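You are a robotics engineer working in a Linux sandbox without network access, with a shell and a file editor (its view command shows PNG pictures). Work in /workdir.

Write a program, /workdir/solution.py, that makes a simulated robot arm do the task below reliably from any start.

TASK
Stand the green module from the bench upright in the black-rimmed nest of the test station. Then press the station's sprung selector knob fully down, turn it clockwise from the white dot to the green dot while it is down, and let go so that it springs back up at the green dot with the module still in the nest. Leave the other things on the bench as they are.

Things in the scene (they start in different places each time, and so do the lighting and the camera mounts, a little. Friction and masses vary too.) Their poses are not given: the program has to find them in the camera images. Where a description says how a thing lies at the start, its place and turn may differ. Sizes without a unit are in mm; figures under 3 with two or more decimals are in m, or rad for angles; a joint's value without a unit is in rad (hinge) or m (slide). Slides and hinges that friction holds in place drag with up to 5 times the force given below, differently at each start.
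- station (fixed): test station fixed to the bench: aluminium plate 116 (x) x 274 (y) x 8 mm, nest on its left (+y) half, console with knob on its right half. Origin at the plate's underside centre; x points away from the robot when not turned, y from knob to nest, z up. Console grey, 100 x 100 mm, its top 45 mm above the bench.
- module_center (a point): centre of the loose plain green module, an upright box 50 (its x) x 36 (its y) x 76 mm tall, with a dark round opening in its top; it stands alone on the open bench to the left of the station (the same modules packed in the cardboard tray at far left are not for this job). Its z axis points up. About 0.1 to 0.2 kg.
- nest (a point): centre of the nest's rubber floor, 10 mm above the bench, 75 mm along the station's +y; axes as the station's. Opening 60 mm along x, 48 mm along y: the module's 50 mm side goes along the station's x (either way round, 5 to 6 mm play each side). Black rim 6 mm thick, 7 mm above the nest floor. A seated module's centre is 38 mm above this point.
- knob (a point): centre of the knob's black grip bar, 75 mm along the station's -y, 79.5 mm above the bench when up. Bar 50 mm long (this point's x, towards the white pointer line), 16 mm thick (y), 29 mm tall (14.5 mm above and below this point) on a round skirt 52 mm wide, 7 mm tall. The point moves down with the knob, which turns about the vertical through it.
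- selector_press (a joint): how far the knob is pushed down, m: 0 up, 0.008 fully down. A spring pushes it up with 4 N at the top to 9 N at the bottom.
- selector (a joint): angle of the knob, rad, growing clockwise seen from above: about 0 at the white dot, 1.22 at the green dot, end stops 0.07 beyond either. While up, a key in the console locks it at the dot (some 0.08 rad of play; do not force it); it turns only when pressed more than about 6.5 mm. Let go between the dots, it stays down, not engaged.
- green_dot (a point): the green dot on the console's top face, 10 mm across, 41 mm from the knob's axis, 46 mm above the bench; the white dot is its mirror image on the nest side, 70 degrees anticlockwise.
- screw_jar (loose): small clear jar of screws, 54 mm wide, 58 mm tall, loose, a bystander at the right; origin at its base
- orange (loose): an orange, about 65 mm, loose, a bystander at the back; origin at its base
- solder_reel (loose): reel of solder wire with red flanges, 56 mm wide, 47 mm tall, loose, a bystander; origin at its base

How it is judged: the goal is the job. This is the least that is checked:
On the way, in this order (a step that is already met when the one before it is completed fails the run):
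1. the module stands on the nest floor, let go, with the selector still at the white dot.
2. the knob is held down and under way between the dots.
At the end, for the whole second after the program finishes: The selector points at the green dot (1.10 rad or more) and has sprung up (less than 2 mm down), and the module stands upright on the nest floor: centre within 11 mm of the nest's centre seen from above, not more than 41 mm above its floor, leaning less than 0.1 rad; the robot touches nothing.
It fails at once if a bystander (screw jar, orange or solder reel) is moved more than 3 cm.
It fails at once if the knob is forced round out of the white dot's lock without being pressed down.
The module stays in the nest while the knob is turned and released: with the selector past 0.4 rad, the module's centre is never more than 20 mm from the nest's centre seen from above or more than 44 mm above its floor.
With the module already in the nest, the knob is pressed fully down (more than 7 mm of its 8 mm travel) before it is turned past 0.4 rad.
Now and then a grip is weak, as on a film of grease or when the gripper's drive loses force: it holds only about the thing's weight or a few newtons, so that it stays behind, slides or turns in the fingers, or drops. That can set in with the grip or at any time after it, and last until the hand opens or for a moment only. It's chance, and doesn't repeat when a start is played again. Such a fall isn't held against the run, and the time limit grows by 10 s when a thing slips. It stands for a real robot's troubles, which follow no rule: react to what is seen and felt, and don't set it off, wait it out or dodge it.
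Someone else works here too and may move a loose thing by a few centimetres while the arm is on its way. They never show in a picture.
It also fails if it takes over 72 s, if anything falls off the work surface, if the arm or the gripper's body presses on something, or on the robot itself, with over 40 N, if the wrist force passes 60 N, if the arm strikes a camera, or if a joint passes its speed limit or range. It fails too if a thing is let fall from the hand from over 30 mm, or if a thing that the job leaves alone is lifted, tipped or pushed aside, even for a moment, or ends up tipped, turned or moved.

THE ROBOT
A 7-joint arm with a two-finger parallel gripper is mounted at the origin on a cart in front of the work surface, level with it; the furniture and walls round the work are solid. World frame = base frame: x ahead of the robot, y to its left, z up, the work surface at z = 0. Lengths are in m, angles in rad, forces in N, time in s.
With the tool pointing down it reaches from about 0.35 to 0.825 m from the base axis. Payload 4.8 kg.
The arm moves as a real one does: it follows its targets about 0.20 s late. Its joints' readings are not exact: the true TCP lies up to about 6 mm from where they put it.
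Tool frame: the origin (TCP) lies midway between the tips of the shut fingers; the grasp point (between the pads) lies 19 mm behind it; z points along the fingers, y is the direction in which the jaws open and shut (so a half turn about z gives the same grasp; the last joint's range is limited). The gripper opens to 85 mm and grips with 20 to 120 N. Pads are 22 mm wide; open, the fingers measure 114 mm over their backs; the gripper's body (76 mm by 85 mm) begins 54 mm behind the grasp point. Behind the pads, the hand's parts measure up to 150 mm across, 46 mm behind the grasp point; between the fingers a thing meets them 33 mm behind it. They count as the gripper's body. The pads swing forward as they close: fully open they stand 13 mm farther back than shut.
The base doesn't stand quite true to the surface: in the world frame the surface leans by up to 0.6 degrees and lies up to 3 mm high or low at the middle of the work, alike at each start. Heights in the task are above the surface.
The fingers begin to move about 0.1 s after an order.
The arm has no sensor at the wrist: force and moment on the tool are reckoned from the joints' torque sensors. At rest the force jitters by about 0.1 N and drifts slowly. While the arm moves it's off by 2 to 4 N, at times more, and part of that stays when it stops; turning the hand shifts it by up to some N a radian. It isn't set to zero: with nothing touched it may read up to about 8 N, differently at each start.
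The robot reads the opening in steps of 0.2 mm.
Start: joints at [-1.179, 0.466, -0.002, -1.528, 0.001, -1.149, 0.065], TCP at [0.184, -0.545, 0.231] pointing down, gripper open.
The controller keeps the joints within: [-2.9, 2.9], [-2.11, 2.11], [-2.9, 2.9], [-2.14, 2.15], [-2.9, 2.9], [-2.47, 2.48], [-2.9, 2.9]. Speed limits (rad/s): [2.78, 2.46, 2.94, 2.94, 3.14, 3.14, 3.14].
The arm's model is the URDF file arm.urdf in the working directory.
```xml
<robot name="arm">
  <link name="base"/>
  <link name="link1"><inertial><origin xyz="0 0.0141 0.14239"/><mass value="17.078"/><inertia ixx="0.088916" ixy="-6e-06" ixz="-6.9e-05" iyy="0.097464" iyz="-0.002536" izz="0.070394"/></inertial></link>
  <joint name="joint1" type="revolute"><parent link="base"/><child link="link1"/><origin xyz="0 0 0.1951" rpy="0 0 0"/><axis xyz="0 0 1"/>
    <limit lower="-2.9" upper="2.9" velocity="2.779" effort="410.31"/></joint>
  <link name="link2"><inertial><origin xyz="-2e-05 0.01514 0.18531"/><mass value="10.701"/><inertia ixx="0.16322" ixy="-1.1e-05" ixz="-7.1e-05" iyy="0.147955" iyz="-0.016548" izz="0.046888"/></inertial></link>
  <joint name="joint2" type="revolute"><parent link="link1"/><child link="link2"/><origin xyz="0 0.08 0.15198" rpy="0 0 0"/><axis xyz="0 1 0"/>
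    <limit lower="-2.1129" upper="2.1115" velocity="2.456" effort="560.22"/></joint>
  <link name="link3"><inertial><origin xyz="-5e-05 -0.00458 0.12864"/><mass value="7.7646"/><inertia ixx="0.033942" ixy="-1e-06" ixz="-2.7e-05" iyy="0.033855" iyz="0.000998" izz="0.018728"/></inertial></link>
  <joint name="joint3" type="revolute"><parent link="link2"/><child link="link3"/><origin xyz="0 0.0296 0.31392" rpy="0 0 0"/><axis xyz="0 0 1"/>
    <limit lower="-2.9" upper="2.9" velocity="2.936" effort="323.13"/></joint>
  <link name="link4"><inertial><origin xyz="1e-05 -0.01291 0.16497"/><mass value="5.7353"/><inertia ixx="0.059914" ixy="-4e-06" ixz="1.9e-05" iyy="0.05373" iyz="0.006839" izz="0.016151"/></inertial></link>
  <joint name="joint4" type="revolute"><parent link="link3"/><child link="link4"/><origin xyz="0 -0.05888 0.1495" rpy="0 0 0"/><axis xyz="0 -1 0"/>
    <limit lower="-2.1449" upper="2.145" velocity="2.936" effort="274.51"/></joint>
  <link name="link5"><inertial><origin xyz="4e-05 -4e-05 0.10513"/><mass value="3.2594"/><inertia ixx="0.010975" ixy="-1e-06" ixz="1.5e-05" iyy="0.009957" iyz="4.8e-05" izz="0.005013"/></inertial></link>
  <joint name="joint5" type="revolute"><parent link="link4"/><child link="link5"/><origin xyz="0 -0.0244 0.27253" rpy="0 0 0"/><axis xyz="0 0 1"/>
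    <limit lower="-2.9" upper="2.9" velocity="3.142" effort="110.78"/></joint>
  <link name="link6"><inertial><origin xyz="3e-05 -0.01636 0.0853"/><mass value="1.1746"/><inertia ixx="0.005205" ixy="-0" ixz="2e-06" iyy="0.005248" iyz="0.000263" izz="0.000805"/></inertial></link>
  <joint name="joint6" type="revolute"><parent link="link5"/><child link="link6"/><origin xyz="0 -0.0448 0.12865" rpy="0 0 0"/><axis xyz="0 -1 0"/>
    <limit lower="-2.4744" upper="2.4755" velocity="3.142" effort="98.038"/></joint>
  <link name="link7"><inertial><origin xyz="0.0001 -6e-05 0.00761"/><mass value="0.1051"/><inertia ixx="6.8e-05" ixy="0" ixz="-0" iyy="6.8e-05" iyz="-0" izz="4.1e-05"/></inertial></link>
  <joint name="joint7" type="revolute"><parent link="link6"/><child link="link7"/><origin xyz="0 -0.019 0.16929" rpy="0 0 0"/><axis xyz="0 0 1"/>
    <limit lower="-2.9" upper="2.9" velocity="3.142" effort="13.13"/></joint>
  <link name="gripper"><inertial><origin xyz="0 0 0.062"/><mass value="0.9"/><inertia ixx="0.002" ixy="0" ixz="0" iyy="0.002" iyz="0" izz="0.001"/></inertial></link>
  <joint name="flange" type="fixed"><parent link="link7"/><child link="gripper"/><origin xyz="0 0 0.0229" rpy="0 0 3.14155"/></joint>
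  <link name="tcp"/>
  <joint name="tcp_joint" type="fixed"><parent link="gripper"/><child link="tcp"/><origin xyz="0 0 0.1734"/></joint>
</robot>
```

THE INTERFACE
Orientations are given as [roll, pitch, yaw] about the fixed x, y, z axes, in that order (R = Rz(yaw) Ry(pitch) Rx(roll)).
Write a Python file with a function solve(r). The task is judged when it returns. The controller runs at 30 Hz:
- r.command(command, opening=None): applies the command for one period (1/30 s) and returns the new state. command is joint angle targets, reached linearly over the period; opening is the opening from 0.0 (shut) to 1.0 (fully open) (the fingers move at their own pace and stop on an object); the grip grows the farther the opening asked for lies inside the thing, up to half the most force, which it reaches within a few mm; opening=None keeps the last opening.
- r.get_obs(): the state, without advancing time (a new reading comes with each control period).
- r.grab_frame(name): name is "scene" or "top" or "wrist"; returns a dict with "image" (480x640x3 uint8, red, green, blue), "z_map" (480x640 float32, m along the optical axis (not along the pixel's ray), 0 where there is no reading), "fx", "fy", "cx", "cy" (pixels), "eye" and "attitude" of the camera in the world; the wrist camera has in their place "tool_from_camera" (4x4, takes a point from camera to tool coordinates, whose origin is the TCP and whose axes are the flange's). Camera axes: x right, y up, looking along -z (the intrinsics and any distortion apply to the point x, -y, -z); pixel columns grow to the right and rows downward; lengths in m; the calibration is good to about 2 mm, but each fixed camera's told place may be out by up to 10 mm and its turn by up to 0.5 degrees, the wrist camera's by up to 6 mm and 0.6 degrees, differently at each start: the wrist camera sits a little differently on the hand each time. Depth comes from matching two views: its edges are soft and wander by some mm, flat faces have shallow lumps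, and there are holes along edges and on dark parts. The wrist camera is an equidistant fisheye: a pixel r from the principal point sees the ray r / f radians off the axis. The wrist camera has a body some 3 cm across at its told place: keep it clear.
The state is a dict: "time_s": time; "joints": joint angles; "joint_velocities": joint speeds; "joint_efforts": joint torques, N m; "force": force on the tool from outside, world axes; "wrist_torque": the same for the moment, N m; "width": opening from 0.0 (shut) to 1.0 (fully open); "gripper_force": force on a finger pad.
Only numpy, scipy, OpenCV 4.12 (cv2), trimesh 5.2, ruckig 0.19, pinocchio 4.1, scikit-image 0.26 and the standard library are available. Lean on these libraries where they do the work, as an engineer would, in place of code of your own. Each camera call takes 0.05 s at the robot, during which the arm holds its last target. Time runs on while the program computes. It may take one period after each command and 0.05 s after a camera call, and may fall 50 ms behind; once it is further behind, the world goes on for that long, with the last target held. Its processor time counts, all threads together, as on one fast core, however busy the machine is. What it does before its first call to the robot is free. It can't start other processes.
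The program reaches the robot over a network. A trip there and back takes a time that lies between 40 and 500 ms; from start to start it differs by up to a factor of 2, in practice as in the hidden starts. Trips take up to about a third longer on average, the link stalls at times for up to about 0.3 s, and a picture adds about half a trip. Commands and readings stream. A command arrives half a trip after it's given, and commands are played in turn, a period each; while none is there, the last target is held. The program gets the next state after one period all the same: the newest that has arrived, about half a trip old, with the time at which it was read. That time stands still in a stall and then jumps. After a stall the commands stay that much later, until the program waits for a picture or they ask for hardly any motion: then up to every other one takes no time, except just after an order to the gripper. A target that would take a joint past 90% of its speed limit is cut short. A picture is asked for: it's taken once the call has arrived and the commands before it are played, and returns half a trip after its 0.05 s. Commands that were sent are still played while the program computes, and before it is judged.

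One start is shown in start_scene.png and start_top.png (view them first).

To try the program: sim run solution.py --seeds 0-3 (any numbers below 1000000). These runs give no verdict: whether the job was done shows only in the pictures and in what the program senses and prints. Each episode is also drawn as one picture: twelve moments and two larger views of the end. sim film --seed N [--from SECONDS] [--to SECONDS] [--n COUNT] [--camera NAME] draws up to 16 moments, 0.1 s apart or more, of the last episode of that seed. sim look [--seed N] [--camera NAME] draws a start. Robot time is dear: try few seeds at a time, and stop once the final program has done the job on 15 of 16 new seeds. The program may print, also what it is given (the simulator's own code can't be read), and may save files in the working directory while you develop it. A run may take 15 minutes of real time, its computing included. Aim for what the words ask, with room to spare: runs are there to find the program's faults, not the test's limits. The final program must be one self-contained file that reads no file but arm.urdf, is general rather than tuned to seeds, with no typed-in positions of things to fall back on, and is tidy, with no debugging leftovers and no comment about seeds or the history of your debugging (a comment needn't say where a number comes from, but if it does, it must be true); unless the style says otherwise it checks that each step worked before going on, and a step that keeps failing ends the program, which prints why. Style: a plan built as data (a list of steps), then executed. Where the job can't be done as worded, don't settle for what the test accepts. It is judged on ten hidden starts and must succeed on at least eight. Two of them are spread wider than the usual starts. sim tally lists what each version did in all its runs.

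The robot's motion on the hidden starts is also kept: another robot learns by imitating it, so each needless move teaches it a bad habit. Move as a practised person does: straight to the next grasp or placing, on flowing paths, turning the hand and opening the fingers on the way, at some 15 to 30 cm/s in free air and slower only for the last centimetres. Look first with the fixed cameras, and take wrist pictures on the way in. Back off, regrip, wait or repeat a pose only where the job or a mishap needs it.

View /workdir/start_scene.png

View /workdir/start_top.png

```bash
cd /workdir; ls -la; sim --help; sim run --help; nproc; python -V
```

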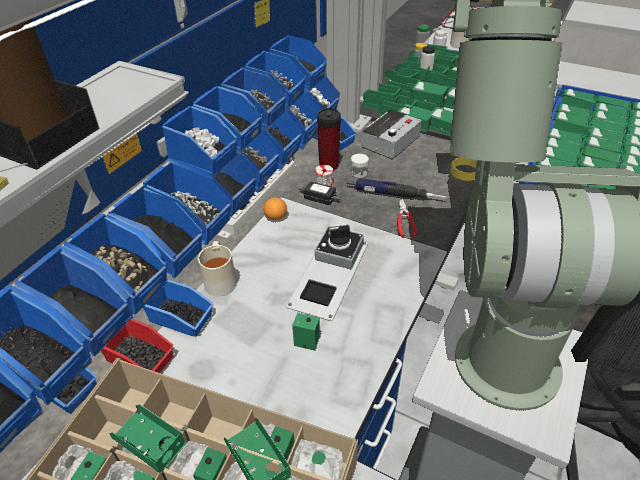

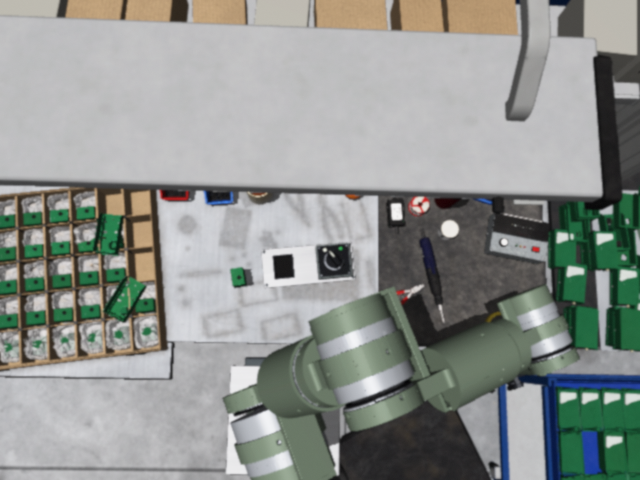

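```text
total 928
drwxr-xr-x  3 agent agent   4096 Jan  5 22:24 .
drwxr-xr-x 23 root  root    4096 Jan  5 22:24 ..
-rw-r--r--  1 agent agent   3493 Jan  1  1970 arm.urdf
drwxr-xr-x  2 agent agent   4096 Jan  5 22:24 pics
-rw-r--r--  1 agent agent 573673 Jan  1  1970 start_scene.png
-rw-r--r--  1 agent agent 353383 Jan  1  1970 start_top.png
usage: sim [-h] {run,look,film,tally} ...

positional arguments:
  {run,look,film,tally}

options:
  -h, --help            show this help message and exit
usage: sim run [-h] [--seeds SEEDS] [--film] program

positional arguments:
  program

options:
  -h, --help     show this help message and exit
  --seeds SEEDS
  --film
4
Python 3.13.15
```

```bash
cd /workdir; ls -la . pics; sim look --help; sim film --help; sim tally; mkdir -p dev
cat > dev/probe0.py <<'E'
import numpy as np, pickle, time
def solve(r):
    o=r.get_obs(); print(o)
    F={}
    for n in ("top","scene","wrist"):
        F[n]=r.grab_frame(n); print(n, r.get_obs()["time_s"], {k:v for k,v in F[n].items() if k not in("image","z_map")})
    F['obs']=o
    pickle.dump(F,open("dev/p0_%d.pkl"%(abs(int(F['top']['eye'][0]*1e6))),"wb"))
E
sim run dev/probe0.py --seeds 0-3; ls dev pics
```

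```text
.:
total 928
drwxr-xr-x  3 agent agent   4096 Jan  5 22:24 .
drwxr-xr-x 23 root  root    4096 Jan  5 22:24 ..
-rw-r--r--  1 agent agent   3493 Jan  1  1970 arm.urdf
drwxr-xr-x  2 agent agent   4096 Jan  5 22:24 pics
-rw-r--r--  1 agent agent 573673 Jan  1  1970 start_scene.png
-rw-r--r--  1 agent agent 353383 Jan  1  1970 start_top.png

pics:
total 8
drwxr-xr-x 2 agent agent 4096 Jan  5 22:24 .
drwxr-xr-x 3 agent agent 4096 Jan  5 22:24 ..
usage: sim look [-h] [--seed SEED] [--camera CAMERA]

options:
  -h, --help       show this help message and exit
  --seed SEED
  --camera CAMERA
usage: sim film [-h] [--seed SEED] [--from START] [--to STOP] [--n N]
                [--camera CAMERA]

options:
  -h, --help       show this help message and exit
  --seed SEED
  --from START
  --to STOP
  --n N
  --camera CAMERA
no runs yet
seed 0: ran (1.95 s)
  peaks (forces smoothed over 0.04 s; joint_speed as a share of its limit): {'wrist_N': 0.08, 'joint_speed': 0.0}
  printed:
    {'time_s': 0.0, 'joints': array([-1.17859814e+00,  4.66218124e-01, -1.51712021e-03, -1.52818653e+00,
            8.62547440e-04, -1.14870828e+00,  6.46076414e-02]), 'joint_velocities': array([-2.40623235e-03, -1.19753217e-03, -2.30505089e-03,  3.33090103e-05,
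            9.57062177e-04,  3.20870863e-03,  5.42266728e-04]), 'joint_efforts': array([-1.78901895e+00, -9.80052493e+01, -6.14006281e+00,  3.90717689e+01,
           -2.03793642e+00,  1.85324955e-01,  6.38174176e-02]), 'force': array([ 1.94193512,  1.38261516, -2.16598576]), 'wrist_torque': array([ 0.22650305, -0.23110505,  0.05506118]), 'gripper_force': 0.0, 'width': 0.9993442622950818}
    top 0.1583 {'fx': 609.2500667735615, 'fy': 609.2500667735615, 'cx': 322.4035748179512, 'cy': 234.4560694355109, 'eye': array([ 0.20901606, -0.01217554,  1.7970993 ]), 'attitude': array([ 0.1880371 , -0.04810341, -1.57128362])}
    scene 0.3833 {'fx': 531.5196528758054, 'fy': 531.5196528758054, 'cx': 314.3402147029322, 'cy': 233.64236468425167, 'eye': array([0.02639959, 0.74019189, 0.9675659 ]), 'attitude': array([ 0.83251274,  0.02453985, -2.66446572])}
    wrist 0.5917 {'fx': 371.64829954431775, 'fy': 371.64829954431775, 'cx': 316.2371451227672, 'cy': 241.7811379493697, 'tool_from_camera': array([[-3.97337512e-04,  9.64805881e-01,  2.62962839e-01,
             6.71424277e-02],
           [ 9.99999848e-01,  2.82980213e-04,  4.72753031e-04,
             2.86782724e-03],
           [ 3.81701624e-04,  2.62962987e-01, -9.64805847e-01,
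            -1.43209002e-01],
           [ 0.00000000e+00,  0.00000000e+00,  0.00000000e+00,
             1.00000000e+00]])}
seed 1: ran (2.32 s)
  peaks (forces smoothed over 0.04 s; joint_speed as a share of its limit): {'wrist_N': 0.08, 'joint_speed': 0.0}
  printed:
    {'time_s': 0.0, 'joints': array([-1.17859317e+00,  4.66222682e-01, -1.52405645e-03, -1.52819148e+00,
            8.63952443e-04, -1.14869512e+00,  6.45978106e-02]), 'joint_velocities': array([-0.00204899, -0.00029025,  0.00235592,  0.00214676,  0.00126372,
            0.00135432,  0.00124218]), 'joint_efforts': array([ 4.18343518e-01, -9.71373331e+01, -4.32365869e+00,  3.72415525e+01,
           -9.30011069e-01, -5.61419514e-01, -3.92854617e-02]), 'force': array([-0.44329226, -2.99345133, -0.60373171]), 'wrist_torque': array([-0.02476926,  0.00447423, -0.04116573]), 'gripper_force': 0.0, 'width': 0.9993442622950818}
    top 0.25 {'fx': 609.2500667735615, 'fy': 609.2500667735615, 'cx': 322.4035748179512, 'cy': 234.4560694355109, 'eye': array([ 0.20389992, -0.02135794,  1.78940497]), 'attitude': array([ 0.17103146, -0.04463949, -1.58996198])}
    scene 0.5833 {'fx': 531.5196528758054, 'fy': 531.5196528758054, 'cx': 314.3402147029322, 'cy': 233.64236468425167, 'eye': array([0.04430899, 0.75974486, 0.96652744]), 'attitude': array([ 0.8327528 ,  0.01158809, -2.61575127])}
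    wrist 0.925 {'fx': 371.64829954431775, 'fy': 371.64829954431775, 'cx': 316.2371451227672, 'cy': 241.7811379493697, 'tool_from_camera': array([[-3.97337512e-04,  9.64805881e-01,  2.62962839e-01,
             6.71420209e-02],
           [ 9.99999848e-01,  2.82980213e-04,  4.72753031e-04,
             2.87153502e-03],
           [ 3.81701624e-04,  2.62962987e-01, -9.64805847e-01,
            -1.43207436e-01],
           [ 0.00000000e+00,  0.00000000e+00,  0.00000000e+00,
             1.00000000e+00]])}
seed 2: ran (1.98 s)
  peaks (forces smoothed over 0.04 s; joint_speed as a share of its limit): {'wrist_N': 0.08, 'joint_speed': 0.0}
  printed:
    {'time_s': 0.0, 'joints': array([-1.17858647e+00,  4.66222853e-01, -1.52085758e-03, -1.52818699e+00,
            8.58541199e-04, -1.14869113e+00,  6.46011252e-02]), 'joint_velocities': array([ 0.00155969,  0.00068448,  0.00118227, -0.00174773,  0.00096214,
            0.00010778,  0.000487  ]), 'joint_efforts': array([-3.50974119e-01, -9.79340370e+01, -4.89999576e+00,  3.88665805e+01,
           -1.54011450e+00, -2.87676438e-02, -2.09880274e-02]), 'force': array([-0.16620138,  0.23675574, -2.30464973]), 'wrist_torque': array([ 0.03060496, -0.17359759, -0.02315549]), 'gripper_force': 0.0, 'width': 0.9993442622950818}
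    top 0.175 {'fx': 609.2500667735615, 'fy': 609.2500667735615, 'cx': 322.4035748179512, 'cy': 234.4560694355109, 'eye': array([ 0.19344096, -0.03078788,  1.82267135]), 'attitude': array([ 0.18859236, -0.03669174, -1.60082799])}
    scene 0.3917 {'fx': 531.5196528758054, 'fy': 531.5196528758054, 'cx': 314.3402147029322, 'cy': 233.64236468425167, 'eye': array([0.02042001, 0.74311588, 0.97214901]), 'attitude': array([ 0.82902725,  0.00626989, -2.62484563])}
    wrist 0.625 {'fx': 371.64829954431775, 'fy': 371.64829954431775, 'cx': 316.2371451227672, 'cy': 241.7811379493697, 'tool_from_camera': array([[-3.97337512e-04,  9.64805881e-01,  2.62962839e-01,
             6.71459745e-02],
           [ 9.99999848e-01,  2.82980213e-04,  4.72753031e-04,
             2.87221716e-03],
           [ 3.81701624e-04,  2.62962987e-01, -9.64805847e-01,
            -1.43203846e-01],
           [ 0.00000000e+00,  0.00000000e+00,  0.00000000e+00,
             1.00000000e+00]])}
seed 3: ran (2.03 s)
  peaks (forces smoothed over 0.04 s; joint_speed as a share of its limit): {'wrist_N': 0.08, 'joint_speed': 0.0}
  printed:
    {'time_s': 0.0, 'joints': array([-1.17859130e+00,  4.66221958e-01, -1.52582526e-03, -1.52818756e+00,
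            8.70646488e-04, -1.14869774e+00,  6.46026936e-02]), 'joint_velocities': array([ 0.00028447,  0.00116664, -0.0007639 , -0.00117892, -0.00022145,
           -0.00198653,  0.00016841]), 'joint_efforts': array([-1.30111014e+00, -9.52771721e+01, -5.32980662e+00,  3.72828087e+01,
           -1.42800865e+00,  2.14617752e-02,  5.72114734e-02]), 'force': array([1.16196163, 1.10501392, 2.27597533]), 'wrist_torque': array([-0.02373959, -0.08746277,  0.04633768]), 'gripper_force': 0.0, 'width': 0.9993442622950818}
    top 0.1833 {'fx': 609.2500667735615, 'fy': 609.2500667735615, 'cx': 322.4035748179512, 'cy': 234.4560694355109, 'eye': array([ 0.20826771, -0.03096631,  1.81685003]), 'attitude': array([ 0.17599306, -0.04508488, -1.5831798 ])}
    scene 0.4333 {'fx': 531.5196528758054, 'fy': 531.5196528758054, 'cx': 314.3402147029322, 'cy': 233.64236468425167, 'eye': array([0.03124179, 0.75569642, 0.97677701]), 'attitude': array([ 0.83581009, -0.01050326, -2.60841257])}
    wrist 0.6667 {'fx': 371.64829954431775, 'fy': 371.64829954431775, 'cx': 316.2371451227672, 'cy': 241.7811379493697, 'tool_from_camera': array([[-3.97337512e-04,  9.64805881e-01,  2.62962839e-01,
             6.71427014e-02],
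           [ 9.99999848e-01,  2.82980213e-04,  4.72753031e-04,
             2.86884926e-03],
           [ 3.81701624e-04,  2.62962987e-01, -9.64805847e-01,
            -1.43208259e-01],
           [ 0.00000000e+00,  0.00000000e+00,  0.00000000e+00,
             1.00000000e+00]])}
4 run
dev:
p0_193440.pkl
p0_203899.pkl
p0_208267.pkl
p0_209016.pkl
probe0.py

pics:
```

```bash
cd /workdir; cat > dev/v0.py <<'E'
import numpy as np, pickle, glob, cv2
from scipy.spatial.transform import Rotation as Ro
def cloud(f):
    v,u=np.mgrid[:480,:640]; z=f['z_map']
    p=np.stack([(u-f['cx'])/f['fx']*z,-(v-f['cy'])/f['fy']*z,-z],-1)
    return p@Ro.from_euler('xyz',f['attitude']).as_matrix().T+f['eye']
rows=[]
for fn in sorted(glob.glob('dev/p0_*')):
    F=pickle.load(open(fn,'rb')); row=[]
    for n,(a,b,c,d) in (('top',(180,340,170,410)),('scene',(200,360,210,450))):
        f=F[n];P=cloud(f)
        h=cv2.applyColorMap(np.clip((P[...,2]+.02)/.14*255,0,255).astype('u1'),cv2.COLORMAP_JET);h[f['z_map']==0]=0
        for im in (f['image'][...,::-1],h): row.append(cv2.resize(im[a:b,c:d],None,fx=2,fy=2,interpolation=0))
    rows.append(np.hstack(row))
cv2.imwrite('dev/a.png',np.vstack(rows))
# height map of all
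H=np.zeros((500,800,3),'u1')
for n in('top','scene'):
    P=cloud(F[n])[F[n]['z_map']>0];P=P[np.argsort(P[:,2])]
    i=((1.2-P[:,0])/.0025).astype(int);j=((1-P[:,1])/.0025).astype(int);k=(i>=0)&(i<500)&(j>=0)&(j<800)
    H[i[k],j[k]]=cv2.applyColorMap(np.clip(P[k,2]/.5*255+10,0,255).astype('u1')[:,None],cv2.COLORMAP_JET)[:,0]
    s=P[(P[:,2]>.3)&(P[:,0]>.45)&(abs(P[:,1])<.3)];print(n,np.percentile(s,[1,50,99],axis=0))
cv2.imwrite('dev/b.png',np.hstack([H,np.pad(F['wrist']['image'][...,::-1],((0,20),(0,0),(0,0)))]))
E
python dev/v0.py
```

View /workdir/dev/a.png

View /workdir/dev/b.png

```text
top [[ 0.45134758 -0.28962125  0.79180793]
 [ 0.51575704 -0.00396137  1.16053456]
 [ 0.806072    0.2941067   1.24099238]]
scene [[ 0.66928023 -0.28786775  0.30193711]
 [ 0.84702563  0.06375708  0.51231169]
 [ 0.86316662  0.29768093  0.72782584]]
```

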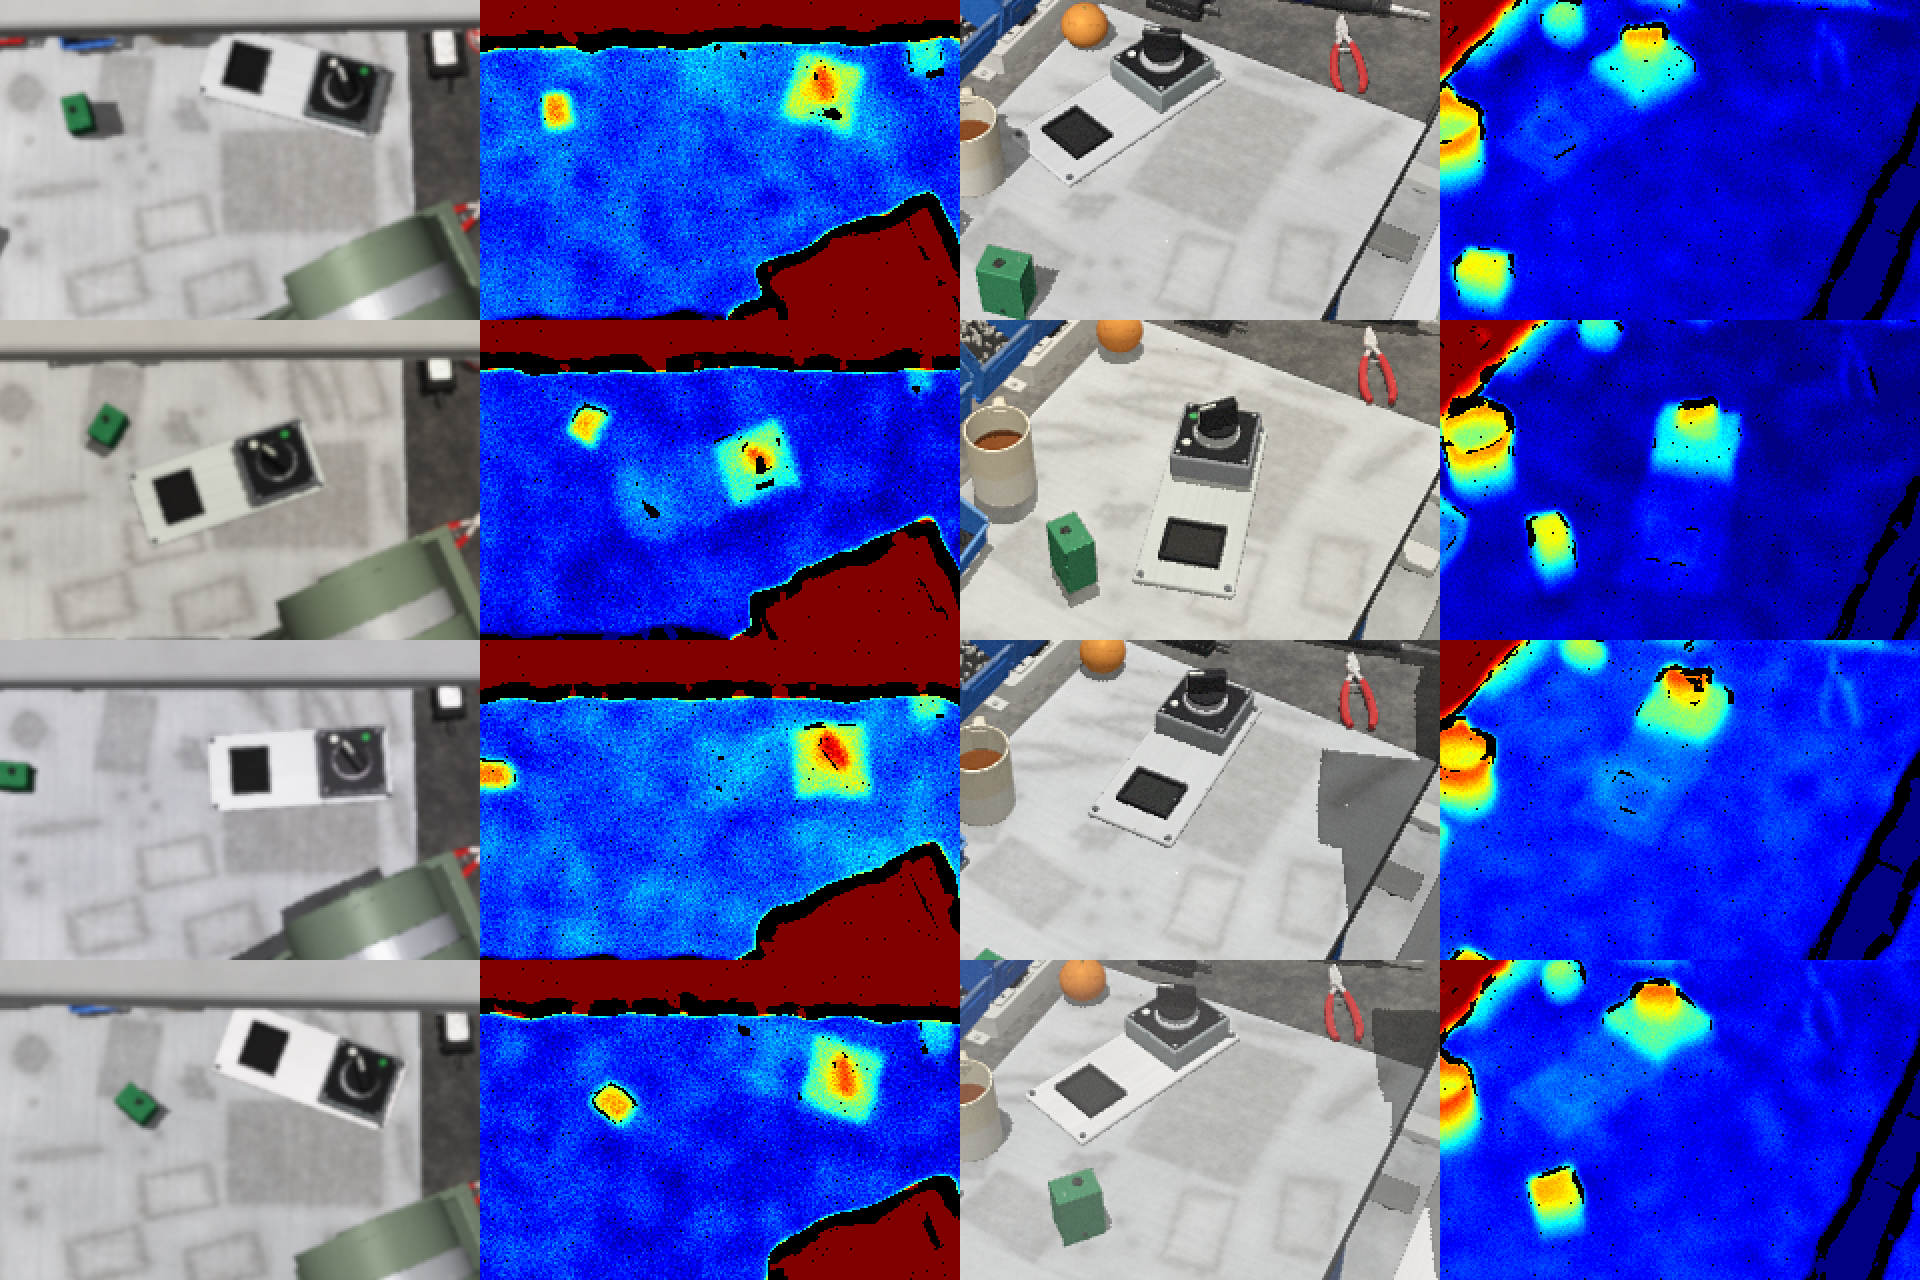

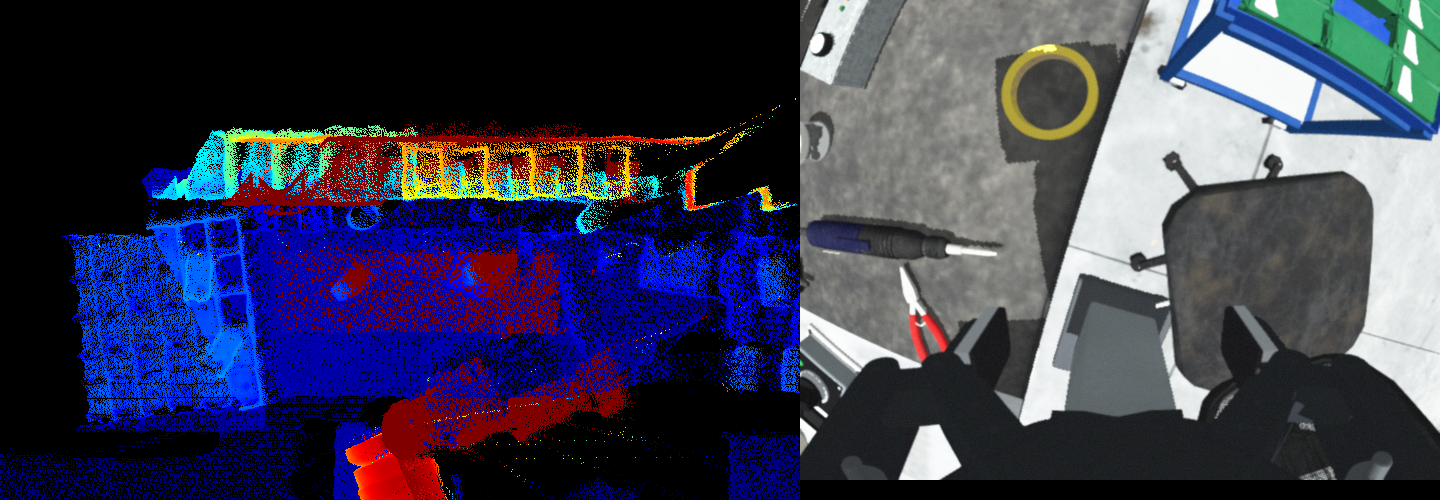

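```bash
cd /workdir; cat > dev/v1.py <<'E'
import numpy as np, pickle, glob, cv2, pinocchio as pin
from scipy.spatial.transform import Rotation as Ro
np.set_printoptions(precision=3,suppress=True,linewidth=200)
def cloud(f):
    v,u=np.mgrid[:480,:640]; z=f['z_map']
    p=np.stack([(u-f['cx'])/f['fx']*z,-(v-f['cy'])/f['fy']*z,-z],-1)
    return p@Ro.from_euler('xyz',f['attitude']).as_matrix().T+f['eye']
m=pin.buildModelFromUrdf('arm.urdf');d=m.createData()
ims=[];W=[]
for fn in sorted(glob.glob('dev/p0_*')):
    F=pickle.load(open(fn,'rb'))
    f=F['scene'];ok=f['z_map']>0;P=cloud(f)[ok];C=f['image'][ok][:,::-1]
    k=P[:,2]<.3;Q=P[k];C=C[k];o=np.argsort(Q[:,2]);Q=Q[o];C=C[o]
    H=np.zeros((234,434,3),'u1');i=((.9-Q[:,0])/.003).astype(int);j=((.65-Q[:,1])/.003).astype(int);k=(i>=0)&(i<234)&(j>=0)&(j<434);H[i[k],j[k]]=C[k]
    H=cv2.resize(H,None,fx=2,fy=2,interpolation=0)
    for x in np.arange(.3,.85,.1):
        for y in np.arange(-.6,.65,.1): cv2.circle(H,(int((.65-y)/.0015),int((.9-x)/.0015)),2,(255,0,255),-1)
    ims.append(H);W.append(cv2.resize(F['wrist']['image'][290:410,130:510,::-1],None,fx=2.28,fy=2.28,interpolation=0))
    s=P[(P[:,2]>.3)&(P[:,0]>.5)&(abs(P[:,1])<.5)&(P[:,0]<.72)];print('shelf',np.percentile(s,[1,50,99],axis=0).ravel())
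    s=P[(P[:,2]>.04)&(P[:,0]>.3)&(P[:,0]<.6)&(P[:,1]>.35)&(P[:,1]<.5)];print('tray',np.percentile(s,[1,50,99],axis=0).ravel())
    s=P[(P[:,2]<.35)&(P[:,0]>.3)&(P[:,0]<.62)&(P[:,1]<-.25)&(P[:,1]>-.6)];print('right',np.percentile(s,[1,50,99.9],axis=0).ravel())
    print(F['wrist']['z_map'][300:380:10,160:215:5])
pin.framesForwardKinematics(m,d,F['obs']['joints']);print(d.oMf[m.getFrameId('tcp')])
W=[cv2.resize(w,(868,274)) for w in W]
cv2.imwrite('dev/a.png',np.vstack([np.hstack(ims[:2]),np.hstack(ims[2:]),np.hstack(W[:2]),np.hstack(W[2:])]))
E
python dev/v1.py
```

View /workdir/dev/a.png

```text
shelf [0.664 0.07  0.466 0.696 0.32  0.509 0.72  0.458 0.745]
tray [0.302 0.37  0.042 0.41  0.445 0.076 0.595 0.499 0.108]
right [ 0.302 -0.598 -0.819  0.447 -0.405 -0.011  0.62  -0.251  0.048]
[[0.413 0.411 0.41  0.412 0.412 0.413 0.413 0.412 0.413 0.412 0.411]
 [0.416 0.416 0.416 0.415 0.    0.141 0.135 0.133 0.137 0.    0.413]
 [0.419 0.    0.    0.13  0.126 0.126 0.126 0.128 0.135 0.145 0.   ]
 [0.    0.124 0.12  0.118 0.118 0.119 0.    0.129 0.137 0.141 0.   ]
 [0.114 0.112 0.112 0.113 0.113 0.117 0.123 0.129 0.    0.141 0.222]
 [0.106 0.106 0.106 0.107 0.111 0.116 0.122 0.127 0.134 0.14  0.   ]
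 [0.099 0.104 0.107 0.107 0.11  0.116 0.12  0.126 0.131 0.148 0.425]
 [0.093 0.093 0.095 0.107 0.111 0.114 0.12  0.125 0.141 0.436 0.439]]
shelf [0.677 0.063 0.47  0.705 0.344 0.504 0.72  0.494 0.75 ]
tray [0.302 0.36  0.042 0.401 0.445 0.071 0.592 0.499 0.103]
right [ 0.302 -0.597 -0.83   0.441 -0.407 -0.016  0.619 -0.25   0.04 ]
[[0.407 0.406 0.406 0.394 0.    0.394 0.406 0.407 0.408 0.407 0.407]
 [0.406 0.    0.131 0.128 0.128 0.131 0.142 0.    0.41  0.413 0.41 ]
 [0.121 0.12  0.119 0.122 0.126 0.13  0.136 0.    0.415 0.415 0.414]
 [0.114 0.114 0.    0.123 0.    0.129 0.136 0.    0.418 0.418 0.418]
 [0.107 0.112 0.117 0.12  0.125 0.129 0.135 0.    0.42  0.421 0.422]
 [0.107 0.11  0.113 0.12  0.124 0.126 0.133 0.    0.425 0.425 0.426]
 [0.106 0.    0.113 0.117 0.    0.13  0.    0.427 0.431 0.429 0.431]
 [0.094 0.11  0.    0.117 0.122 0.142 0.431 0.434 0.434 0.433 0.435]]
shelf [0.671 0.068 0.475 0.701 0.331 0.515 0.719 0.477 0.752]
tray [0.302 0.362 0.042 0.409 0.442 0.081 0.593 0.499 0.114]
right [ 0.302 -0.598 -0.804  0.441 -0.413  0.004  0.62  -0.251  0.068]
[[0.404 0.404 0.405 0.    0.131 0.131 0.131 0.134 0.    0.404 0.406]
 [0.377 0.    0.    0.122 0.122 0.123 0.126 0.131 0.176 0.4   0.41 ]
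 [0.122 0.115 0.115 0.115 0.115 0.119 0.122 0.131 0.14  0.333 0.411]
 [0.107 0.107 0.108 0.    0.    0.    0.124 0.128 0.    0.    0.417]
 [0.103 0.101 0.    0.    0.    0.119 0.123 0.    0.    0.    0.42 ]
 [0.1   0.    0.104 0.107 0.114 0.    0.123 0.129 0.133 0.    0.423]
 [0.096 0.103 0.104 0.    0.113 0.118 0.122 0.133 0.    0.428 0.427]
 [0.079 0.078 0.078 0.09  0.111 0.    0.    0.398 0.431 0.431 0.43 ]]
shelf [ 0.665 -0.013  0.31   0.697  0.301  0.515  0.72   0.434  0.747]
tray [0.302 0.362 0.042 0.425 0.441 0.083 0.595 0.499 0.115]
right [ 0.302 -0.597 -0.816  0.445 -0.408 -0.003  0.62  -0.25   0.161]
[[0.403 0.402 0.402 0.402 0.402 0.403 0.403 0.402 0.402 0.402 0.403]
 [0.406 0.405 0.404 0.405 0.    0.133 0.129 0.128 0.132 0.    0.406]
 [0.409 0.    0.    0.129 0.121 0.122 0.122 0.124 0.131 0.    0.408]
 [0.    0.122 0.117 0.115 0.114 0.116 0.119 0.    0.13  0.137 0.   ]
 [0.112 0.109 0.109 0.109 0.    0.111 0.    0.122 0.128 0.136 0.   ]
 [0.102 0.103 0.102 0.    0.107 0.    0.117 0.122 0.    0.137 0.   ]
 [0.096 0.102 0.103 0.    0.    0.    0.116 0.121 0.126 0.135 0.401]
 [0.09  0.092 0.099 0.103 0.106 0.11  0.115 0.121 0.127 0.395 0.428]]
  R =
    0.320183    -0.947355 -0.000481973
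   -0.947354    -0.320184   0.00144503
 -0.00152328 -6.07658e-06    -0.999999
  p =   0.18395 -0.544271  0.230596
```

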